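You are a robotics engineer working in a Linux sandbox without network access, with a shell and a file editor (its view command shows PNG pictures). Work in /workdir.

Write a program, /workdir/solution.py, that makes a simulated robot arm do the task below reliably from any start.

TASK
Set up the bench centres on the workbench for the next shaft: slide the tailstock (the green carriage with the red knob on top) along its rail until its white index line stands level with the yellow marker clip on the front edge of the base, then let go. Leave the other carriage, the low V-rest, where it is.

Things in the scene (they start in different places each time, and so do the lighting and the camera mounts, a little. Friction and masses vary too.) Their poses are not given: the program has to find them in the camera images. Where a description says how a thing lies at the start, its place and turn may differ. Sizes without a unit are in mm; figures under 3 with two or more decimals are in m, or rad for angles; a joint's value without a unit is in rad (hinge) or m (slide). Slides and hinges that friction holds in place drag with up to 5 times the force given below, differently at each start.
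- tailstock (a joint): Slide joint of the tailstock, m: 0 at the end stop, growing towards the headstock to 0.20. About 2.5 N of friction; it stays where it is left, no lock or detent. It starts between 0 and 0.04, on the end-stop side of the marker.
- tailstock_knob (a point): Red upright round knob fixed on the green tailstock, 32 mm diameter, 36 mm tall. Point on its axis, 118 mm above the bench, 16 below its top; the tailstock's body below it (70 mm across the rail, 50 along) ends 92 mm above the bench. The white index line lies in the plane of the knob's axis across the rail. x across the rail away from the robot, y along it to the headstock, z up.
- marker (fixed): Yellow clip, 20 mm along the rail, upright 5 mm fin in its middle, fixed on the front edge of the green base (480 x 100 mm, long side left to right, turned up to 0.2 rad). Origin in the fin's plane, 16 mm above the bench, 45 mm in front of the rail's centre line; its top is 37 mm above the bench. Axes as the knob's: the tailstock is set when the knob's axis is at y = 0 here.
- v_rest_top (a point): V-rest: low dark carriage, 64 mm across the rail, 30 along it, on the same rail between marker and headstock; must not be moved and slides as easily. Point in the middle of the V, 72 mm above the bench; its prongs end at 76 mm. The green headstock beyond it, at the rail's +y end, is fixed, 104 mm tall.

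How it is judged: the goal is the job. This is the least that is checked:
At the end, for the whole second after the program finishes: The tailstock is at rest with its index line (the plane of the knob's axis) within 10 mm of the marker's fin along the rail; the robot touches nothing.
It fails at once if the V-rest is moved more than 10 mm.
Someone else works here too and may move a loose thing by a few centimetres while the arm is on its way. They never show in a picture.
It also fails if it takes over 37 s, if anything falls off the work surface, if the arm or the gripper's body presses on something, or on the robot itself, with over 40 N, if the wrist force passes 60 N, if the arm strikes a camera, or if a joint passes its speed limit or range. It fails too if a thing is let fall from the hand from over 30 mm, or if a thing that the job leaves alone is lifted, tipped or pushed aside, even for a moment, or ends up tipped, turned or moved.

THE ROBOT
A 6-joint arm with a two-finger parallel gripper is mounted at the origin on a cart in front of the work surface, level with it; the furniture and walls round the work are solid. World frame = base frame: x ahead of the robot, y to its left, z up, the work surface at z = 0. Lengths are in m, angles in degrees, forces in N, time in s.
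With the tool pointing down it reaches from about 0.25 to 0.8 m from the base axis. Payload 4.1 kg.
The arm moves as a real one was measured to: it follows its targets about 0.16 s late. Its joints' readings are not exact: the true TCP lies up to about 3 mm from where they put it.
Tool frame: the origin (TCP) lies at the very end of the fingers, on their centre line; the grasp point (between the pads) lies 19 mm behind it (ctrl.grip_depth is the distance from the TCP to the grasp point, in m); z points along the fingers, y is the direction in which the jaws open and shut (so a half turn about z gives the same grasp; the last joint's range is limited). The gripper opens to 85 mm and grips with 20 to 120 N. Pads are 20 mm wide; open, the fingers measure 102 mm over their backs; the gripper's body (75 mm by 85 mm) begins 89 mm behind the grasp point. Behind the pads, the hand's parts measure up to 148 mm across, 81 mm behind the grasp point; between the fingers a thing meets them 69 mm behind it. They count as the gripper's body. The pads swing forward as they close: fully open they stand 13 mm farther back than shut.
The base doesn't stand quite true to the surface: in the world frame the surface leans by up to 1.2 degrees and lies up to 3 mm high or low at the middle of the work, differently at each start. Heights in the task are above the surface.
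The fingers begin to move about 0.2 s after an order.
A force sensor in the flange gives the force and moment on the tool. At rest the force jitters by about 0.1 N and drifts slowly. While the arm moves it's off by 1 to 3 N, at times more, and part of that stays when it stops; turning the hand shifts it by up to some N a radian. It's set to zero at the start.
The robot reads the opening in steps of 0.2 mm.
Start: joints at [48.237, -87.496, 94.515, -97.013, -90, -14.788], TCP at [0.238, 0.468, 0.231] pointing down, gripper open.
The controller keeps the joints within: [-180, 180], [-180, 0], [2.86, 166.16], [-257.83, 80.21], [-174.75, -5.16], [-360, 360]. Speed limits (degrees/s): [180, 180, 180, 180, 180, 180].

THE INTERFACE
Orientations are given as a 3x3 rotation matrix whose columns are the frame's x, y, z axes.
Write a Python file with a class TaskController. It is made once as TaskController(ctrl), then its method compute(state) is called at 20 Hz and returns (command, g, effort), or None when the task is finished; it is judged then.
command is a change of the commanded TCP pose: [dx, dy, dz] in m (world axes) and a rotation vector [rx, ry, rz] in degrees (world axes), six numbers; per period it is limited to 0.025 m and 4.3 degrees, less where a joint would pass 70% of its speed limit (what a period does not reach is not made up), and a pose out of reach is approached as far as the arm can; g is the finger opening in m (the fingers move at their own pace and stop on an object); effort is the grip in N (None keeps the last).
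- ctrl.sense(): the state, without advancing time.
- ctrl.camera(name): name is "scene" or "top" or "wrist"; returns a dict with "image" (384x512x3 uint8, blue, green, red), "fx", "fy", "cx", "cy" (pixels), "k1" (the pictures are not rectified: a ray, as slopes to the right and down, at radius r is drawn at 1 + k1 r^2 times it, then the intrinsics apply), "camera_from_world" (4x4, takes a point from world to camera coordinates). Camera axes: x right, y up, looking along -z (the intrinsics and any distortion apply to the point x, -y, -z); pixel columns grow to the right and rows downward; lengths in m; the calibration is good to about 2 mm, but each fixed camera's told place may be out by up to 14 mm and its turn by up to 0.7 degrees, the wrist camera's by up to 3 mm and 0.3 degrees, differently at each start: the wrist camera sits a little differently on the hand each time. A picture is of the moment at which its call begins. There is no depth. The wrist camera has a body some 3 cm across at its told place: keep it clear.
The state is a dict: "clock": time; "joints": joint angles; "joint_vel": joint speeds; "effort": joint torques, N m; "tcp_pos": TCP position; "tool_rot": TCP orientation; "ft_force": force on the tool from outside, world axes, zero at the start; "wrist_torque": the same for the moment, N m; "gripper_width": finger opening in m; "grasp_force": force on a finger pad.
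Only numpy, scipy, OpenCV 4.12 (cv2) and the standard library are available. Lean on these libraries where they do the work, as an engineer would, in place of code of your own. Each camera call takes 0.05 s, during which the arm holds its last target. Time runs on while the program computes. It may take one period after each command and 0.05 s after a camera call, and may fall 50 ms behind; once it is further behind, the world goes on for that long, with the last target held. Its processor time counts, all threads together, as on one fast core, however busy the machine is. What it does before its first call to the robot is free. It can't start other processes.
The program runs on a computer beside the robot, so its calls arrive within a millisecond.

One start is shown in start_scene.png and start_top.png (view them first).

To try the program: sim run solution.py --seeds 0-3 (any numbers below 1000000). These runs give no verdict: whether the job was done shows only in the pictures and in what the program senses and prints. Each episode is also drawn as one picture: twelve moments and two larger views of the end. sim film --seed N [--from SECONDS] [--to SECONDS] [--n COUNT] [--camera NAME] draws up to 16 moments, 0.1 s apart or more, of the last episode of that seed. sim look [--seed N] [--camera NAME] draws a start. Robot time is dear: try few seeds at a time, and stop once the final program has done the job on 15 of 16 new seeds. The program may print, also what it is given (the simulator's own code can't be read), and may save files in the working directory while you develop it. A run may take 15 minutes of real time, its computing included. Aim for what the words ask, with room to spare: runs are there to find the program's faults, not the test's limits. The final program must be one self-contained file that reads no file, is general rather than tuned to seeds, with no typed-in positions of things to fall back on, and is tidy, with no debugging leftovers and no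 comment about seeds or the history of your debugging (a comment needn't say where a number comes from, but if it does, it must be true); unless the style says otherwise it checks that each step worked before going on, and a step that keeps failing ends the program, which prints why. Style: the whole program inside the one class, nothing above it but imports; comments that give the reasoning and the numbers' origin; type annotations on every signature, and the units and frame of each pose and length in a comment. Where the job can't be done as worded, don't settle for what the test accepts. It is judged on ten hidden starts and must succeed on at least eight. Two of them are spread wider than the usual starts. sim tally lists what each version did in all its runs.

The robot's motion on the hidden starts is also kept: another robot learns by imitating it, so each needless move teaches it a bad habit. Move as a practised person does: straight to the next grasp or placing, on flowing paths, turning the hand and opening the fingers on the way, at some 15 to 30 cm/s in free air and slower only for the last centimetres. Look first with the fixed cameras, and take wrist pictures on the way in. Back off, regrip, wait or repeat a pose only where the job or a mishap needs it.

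View /workdir/start_scene.png

View /workdir/start_top.png

```bash
cd /workdir; ls -la; sim --help; sim run --help; sim look --help; sim film --help; python3 -V
```

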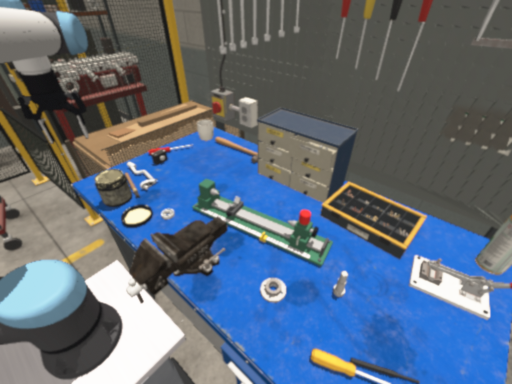

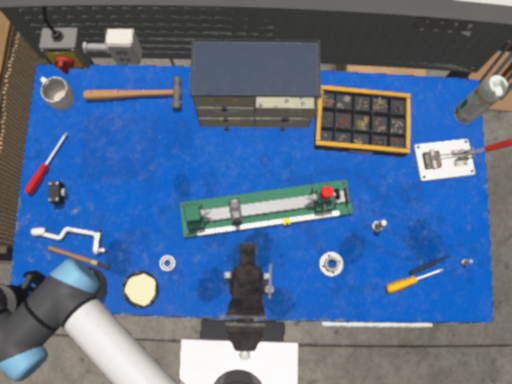

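```text
total 528
drwxr-xr-x  3 agent agent   4096 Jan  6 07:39 .
drwxr-xr-x 23 root  root    4096 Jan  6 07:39 ..
drwxr-xr-x  2 agent agent   4096 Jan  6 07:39 pics
-rw-r--r--  1 agent agent 264988 Jan  1  1970 start_scene.png
-rw-r--r--  1 agent agent 260147 Jan  1  1970 start_top.png
usage: sim [-h] {run,look,film,tally} ...

positional arguments:
  {run,look,film,tally}

options:
  -h, --help            show this help message and exit
usage: sim run [-h] [--seeds SEEDS] [--film] program

positional arguments:
  program

options:
  -h, --help     show this help message and exit
  --seeds SEEDS
  --film
usage: sim look [-h] [--seed SEED] [--camera CAMERA]

options:
  -h, --help       show this help message and exit
  --seed SEED
  --camera CAMERA
usage: sim film [-h] [--seed SEED] [--from START] [--to STOP] [--n N]
                [--camera CAMERA]

options:
  -h, --help       show this help message and exit
  --seed SEED
  --from START
  --to STOP
  --n N
  --camera CAMERA
Python 3.13.15
```

```bash
cd /workdir; for s in 1 2 3 4 5 6; do sim look --seed $s --camera top;sim look --seed $s --camera scene; done; sim look --seed 1 --camera wrist; ls -la pics; sim tally
```

```text
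picture: /workdir/pics/look_1.png
picture: /workdir/pics/look_2.png
picture: /workdir/pics/look_3.png
picture: /workdir/pics/look_4.png
picture: /workdir/pics/look_5.png
picture: /workdir/pics/look_6.png
picture: /workdir/pics/look_7.png
picture: /workdir/pics/look_8.png
picture: /workdir/pics/look_9.png
picture: /workdir/pics/look_10.png
picture: /workdir/pics/look_11.png
picture: /workdir/pics/look_12.png
picture: /workdir/pics/look_13.png
total 3416
drwxr-xr-x 2 agent agent   4096 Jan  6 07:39 .
drwxr-xr-x 3 agent agent   4096 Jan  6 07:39 ..
-rw-r--r-- 1 agent agent 262950 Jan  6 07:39 look_1.png
-rw-r--r-- 1 agent agent 268219 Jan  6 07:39 look_10.png
-rw-r--r-- 1 agent agent 256929 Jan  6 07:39 look_11.png
-rw-r--r-- 1 agent agent 264437 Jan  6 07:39 look_12.png
-rw-r--r-- 1 agent agent 296767 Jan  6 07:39 look_13.png
-rw-r--r-- 1 agent agent 265948 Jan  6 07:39 look_2.png
-rw-r--r-- 1 agent agent 268424 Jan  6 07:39 look_3.png
-rw-r--r-- 1 agent agent 268951 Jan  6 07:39 look_4.png
-rw-r--r-- 1 agent agent 259755 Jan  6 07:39 look_5.png
-rw-r--r-- 1 agent agent 263996 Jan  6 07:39 look_6.png
-rw-r--r-- 1 agent agent 261898 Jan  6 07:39 look_7.png
-rw-r--r-- 1 agent agent 264387 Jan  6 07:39 look_8.png
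-rw-r--r-- 1 agent agent 264160 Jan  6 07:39 look_9.png
no runs yet
```

```bash
cd /workdir; python3 -c "
import cv2,numpy as np
I=[cv2.imread(f'pics/look_{i}.png') for i in range(1,14)]
cv2.imwrite('t.png',np.vstack([np.hstack(I[0:6:2]),np.hstack(I[6:12:2])]))
cv2.imwrite('s.png',np.vstack([np.hstack(I[1:6:2]),np.hstack(I[7:12:2])]))
"
```

View /workdir/t.png

View /workdir/s.png

View /workdir/pics/look_13.png

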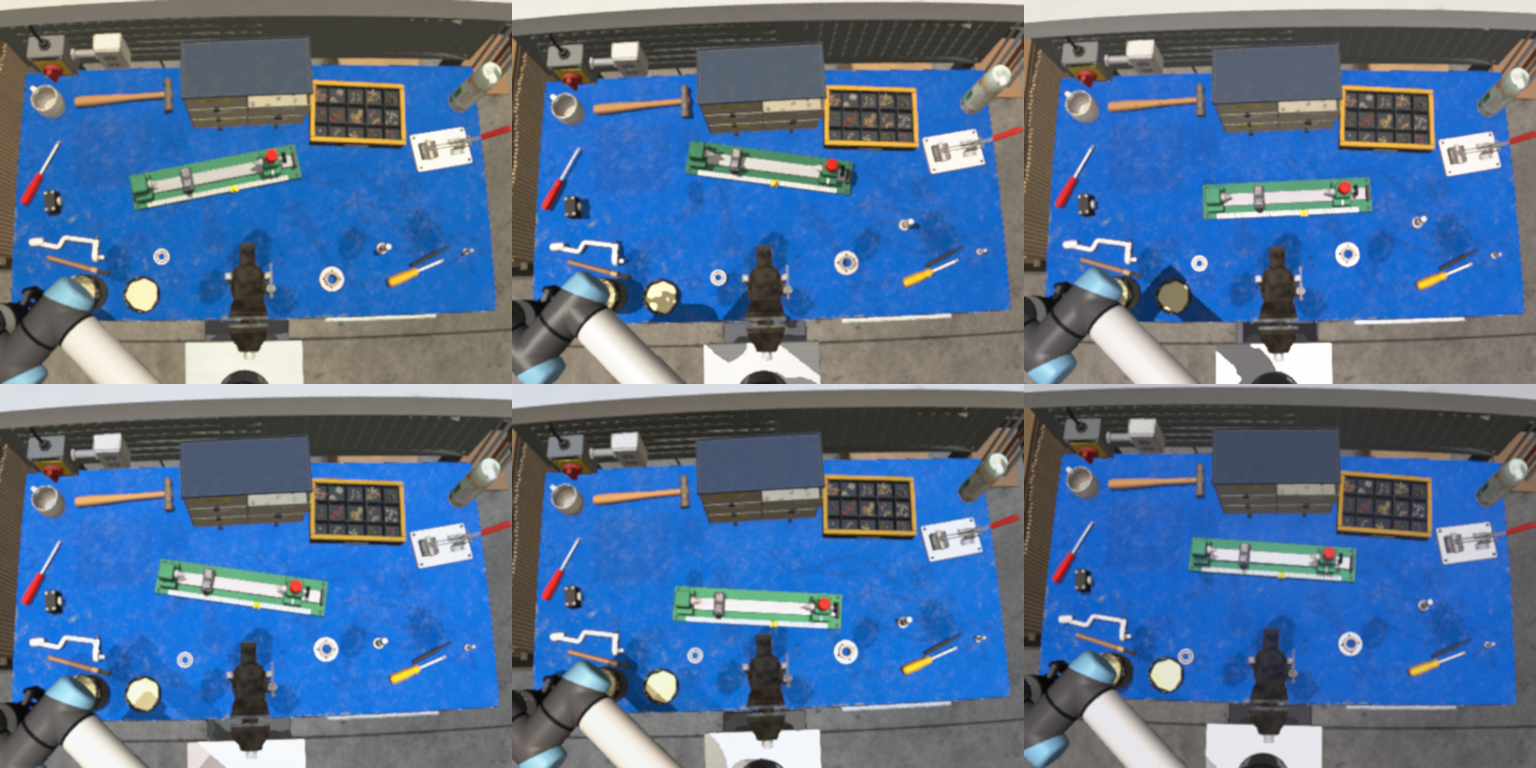

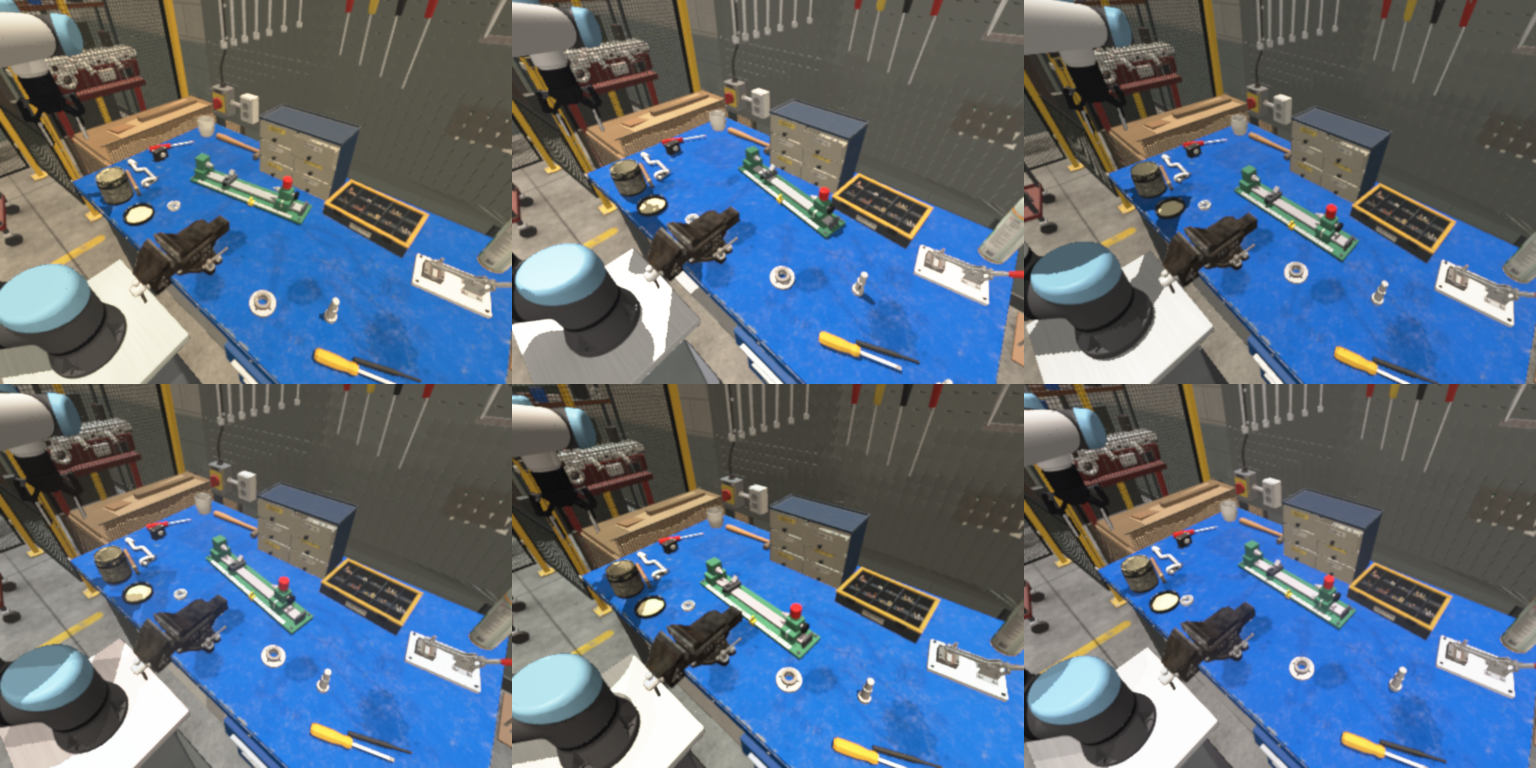

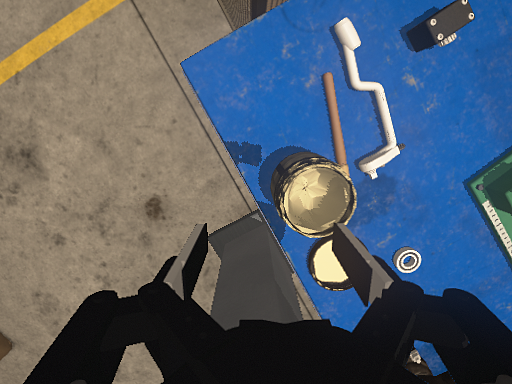

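```bash
cd /workdir; mkdir -p d; cat > probe.py <<'E'
import numpy as np, pickle, time
class TaskController:
    def __init__(s, ctrl):
        s.c=ctrl
    def compute(s, st):
        np.set_printoptions(precision=4,suppress=True)
        cams={n:s.c.camera(n) for n in ("top","scene","wrist")}
        print(st, s.c.grip_depth)
        for n,c in cams.items():
            print(n,{k:v for k,v in c.items() if k not in("image","camera_from_world")}); print(np.linalg.inv(c["camera_from_world"]))
        T=np.eye(4);T[:3,:3]=st["tool_rot"];T[:3,3]=st["tcp_pos"]
        print(np.linalg.inv(T)@np.linalg.inv(cams["wrist"]["camera_from_world"]))
        pickle.dump((st,cams),open(f"d/probe_{time.time():.2f}.pkl","wb"))
        return None
E
sim run probe.py --seeds 2; ls d
```

```text
seed 2: ran (1.45 s)
  peaks (forces smoothed over 0.04 s; joint_speed as a share of its limit): {'wrist_N': 0.02, 'joint_speed': 0.0}
  printed:
    {'clock': 0.0, 'joints': array([ 48.2378, -87.4962,  94.5153, -97.0132, -90.0002, -14.7878]), 'joint_vel': array([-0.0126, -0.0229,  0.0575, -0.0194,  0.0389, -0.0202]), 'effort': array([  0.0376, -25.4308, -22.8942,  -2.5011,  -0.0187,  -0.0076]), 'tcp_pos': array([0.2381, 0.4679, 0.2312]), 'tool_rot': array([[ 0.4536,  0.8912, -0.0001],
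           [ 0.8912, -0.4536, -0.0001],
           [-0.0001, -0.    , -1.    ]]), 'ft_force': array([0., 0., 0.]), 'wrist_torque': array([-0.0002,  0.0018,  0.0014]), 'grasp_force': 0.0, 'gripper_width': 0.085407} 0.0188
    top {'fx': 498.34884642502413, 'fy': 498.34884642502413, 'cx': 254.791461487902, 'cy': 201.0792927975275, 'k1': -0.14062075079403488}
    [[-0.0302  0.9807 -0.193   0.28  ]
     [-0.9992 -0.0343 -0.0181 -0.0498]
     [-0.0244  0.1923  0.981   1.4138]
     [ 0.      0.      0.      1.    ]]
    scene {'fx': 260.0779177798285, 'fy': 260.0779177798285, 'cx': 256.1447914237442, 'cy': 191.68356194502758, 'k1': 0.014416140448293877}
    [[ 0.655   0.4863 -0.5783  0.0351]
     [-0.7555  0.4104 -0.5106 -0.4733]
     [-0.0109  0.7714  0.6362  0.6274]
     [ 0.      0.      0.      1.    ]]
    wrist {'fx': 275.6205960824463, 'fy': 275.6205960824463, 'cx': 255.4812376593389, 'cy': 192.57485797024202, 'k1': -0.04506834503787965}
    [[ 0.8911  0.4396  0.1129  0.2622]
     [-0.4538  0.8629  0.2222  0.5396]
     [ 0.0002 -0.2493  0.9684  0.4207]
     [ 0.      0.      0.      1.    ]]
    [[-0.0003  0.9685  0.2492  0.0749]
     [ 1.      0.0003 -0.0002 -0.0111]
     [-0.0003  0.2492 -0.9685 -0.1895]
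     [ 0.      0.      0.      1.    ]]
1 run
probe_1799221217.04.pkl
```

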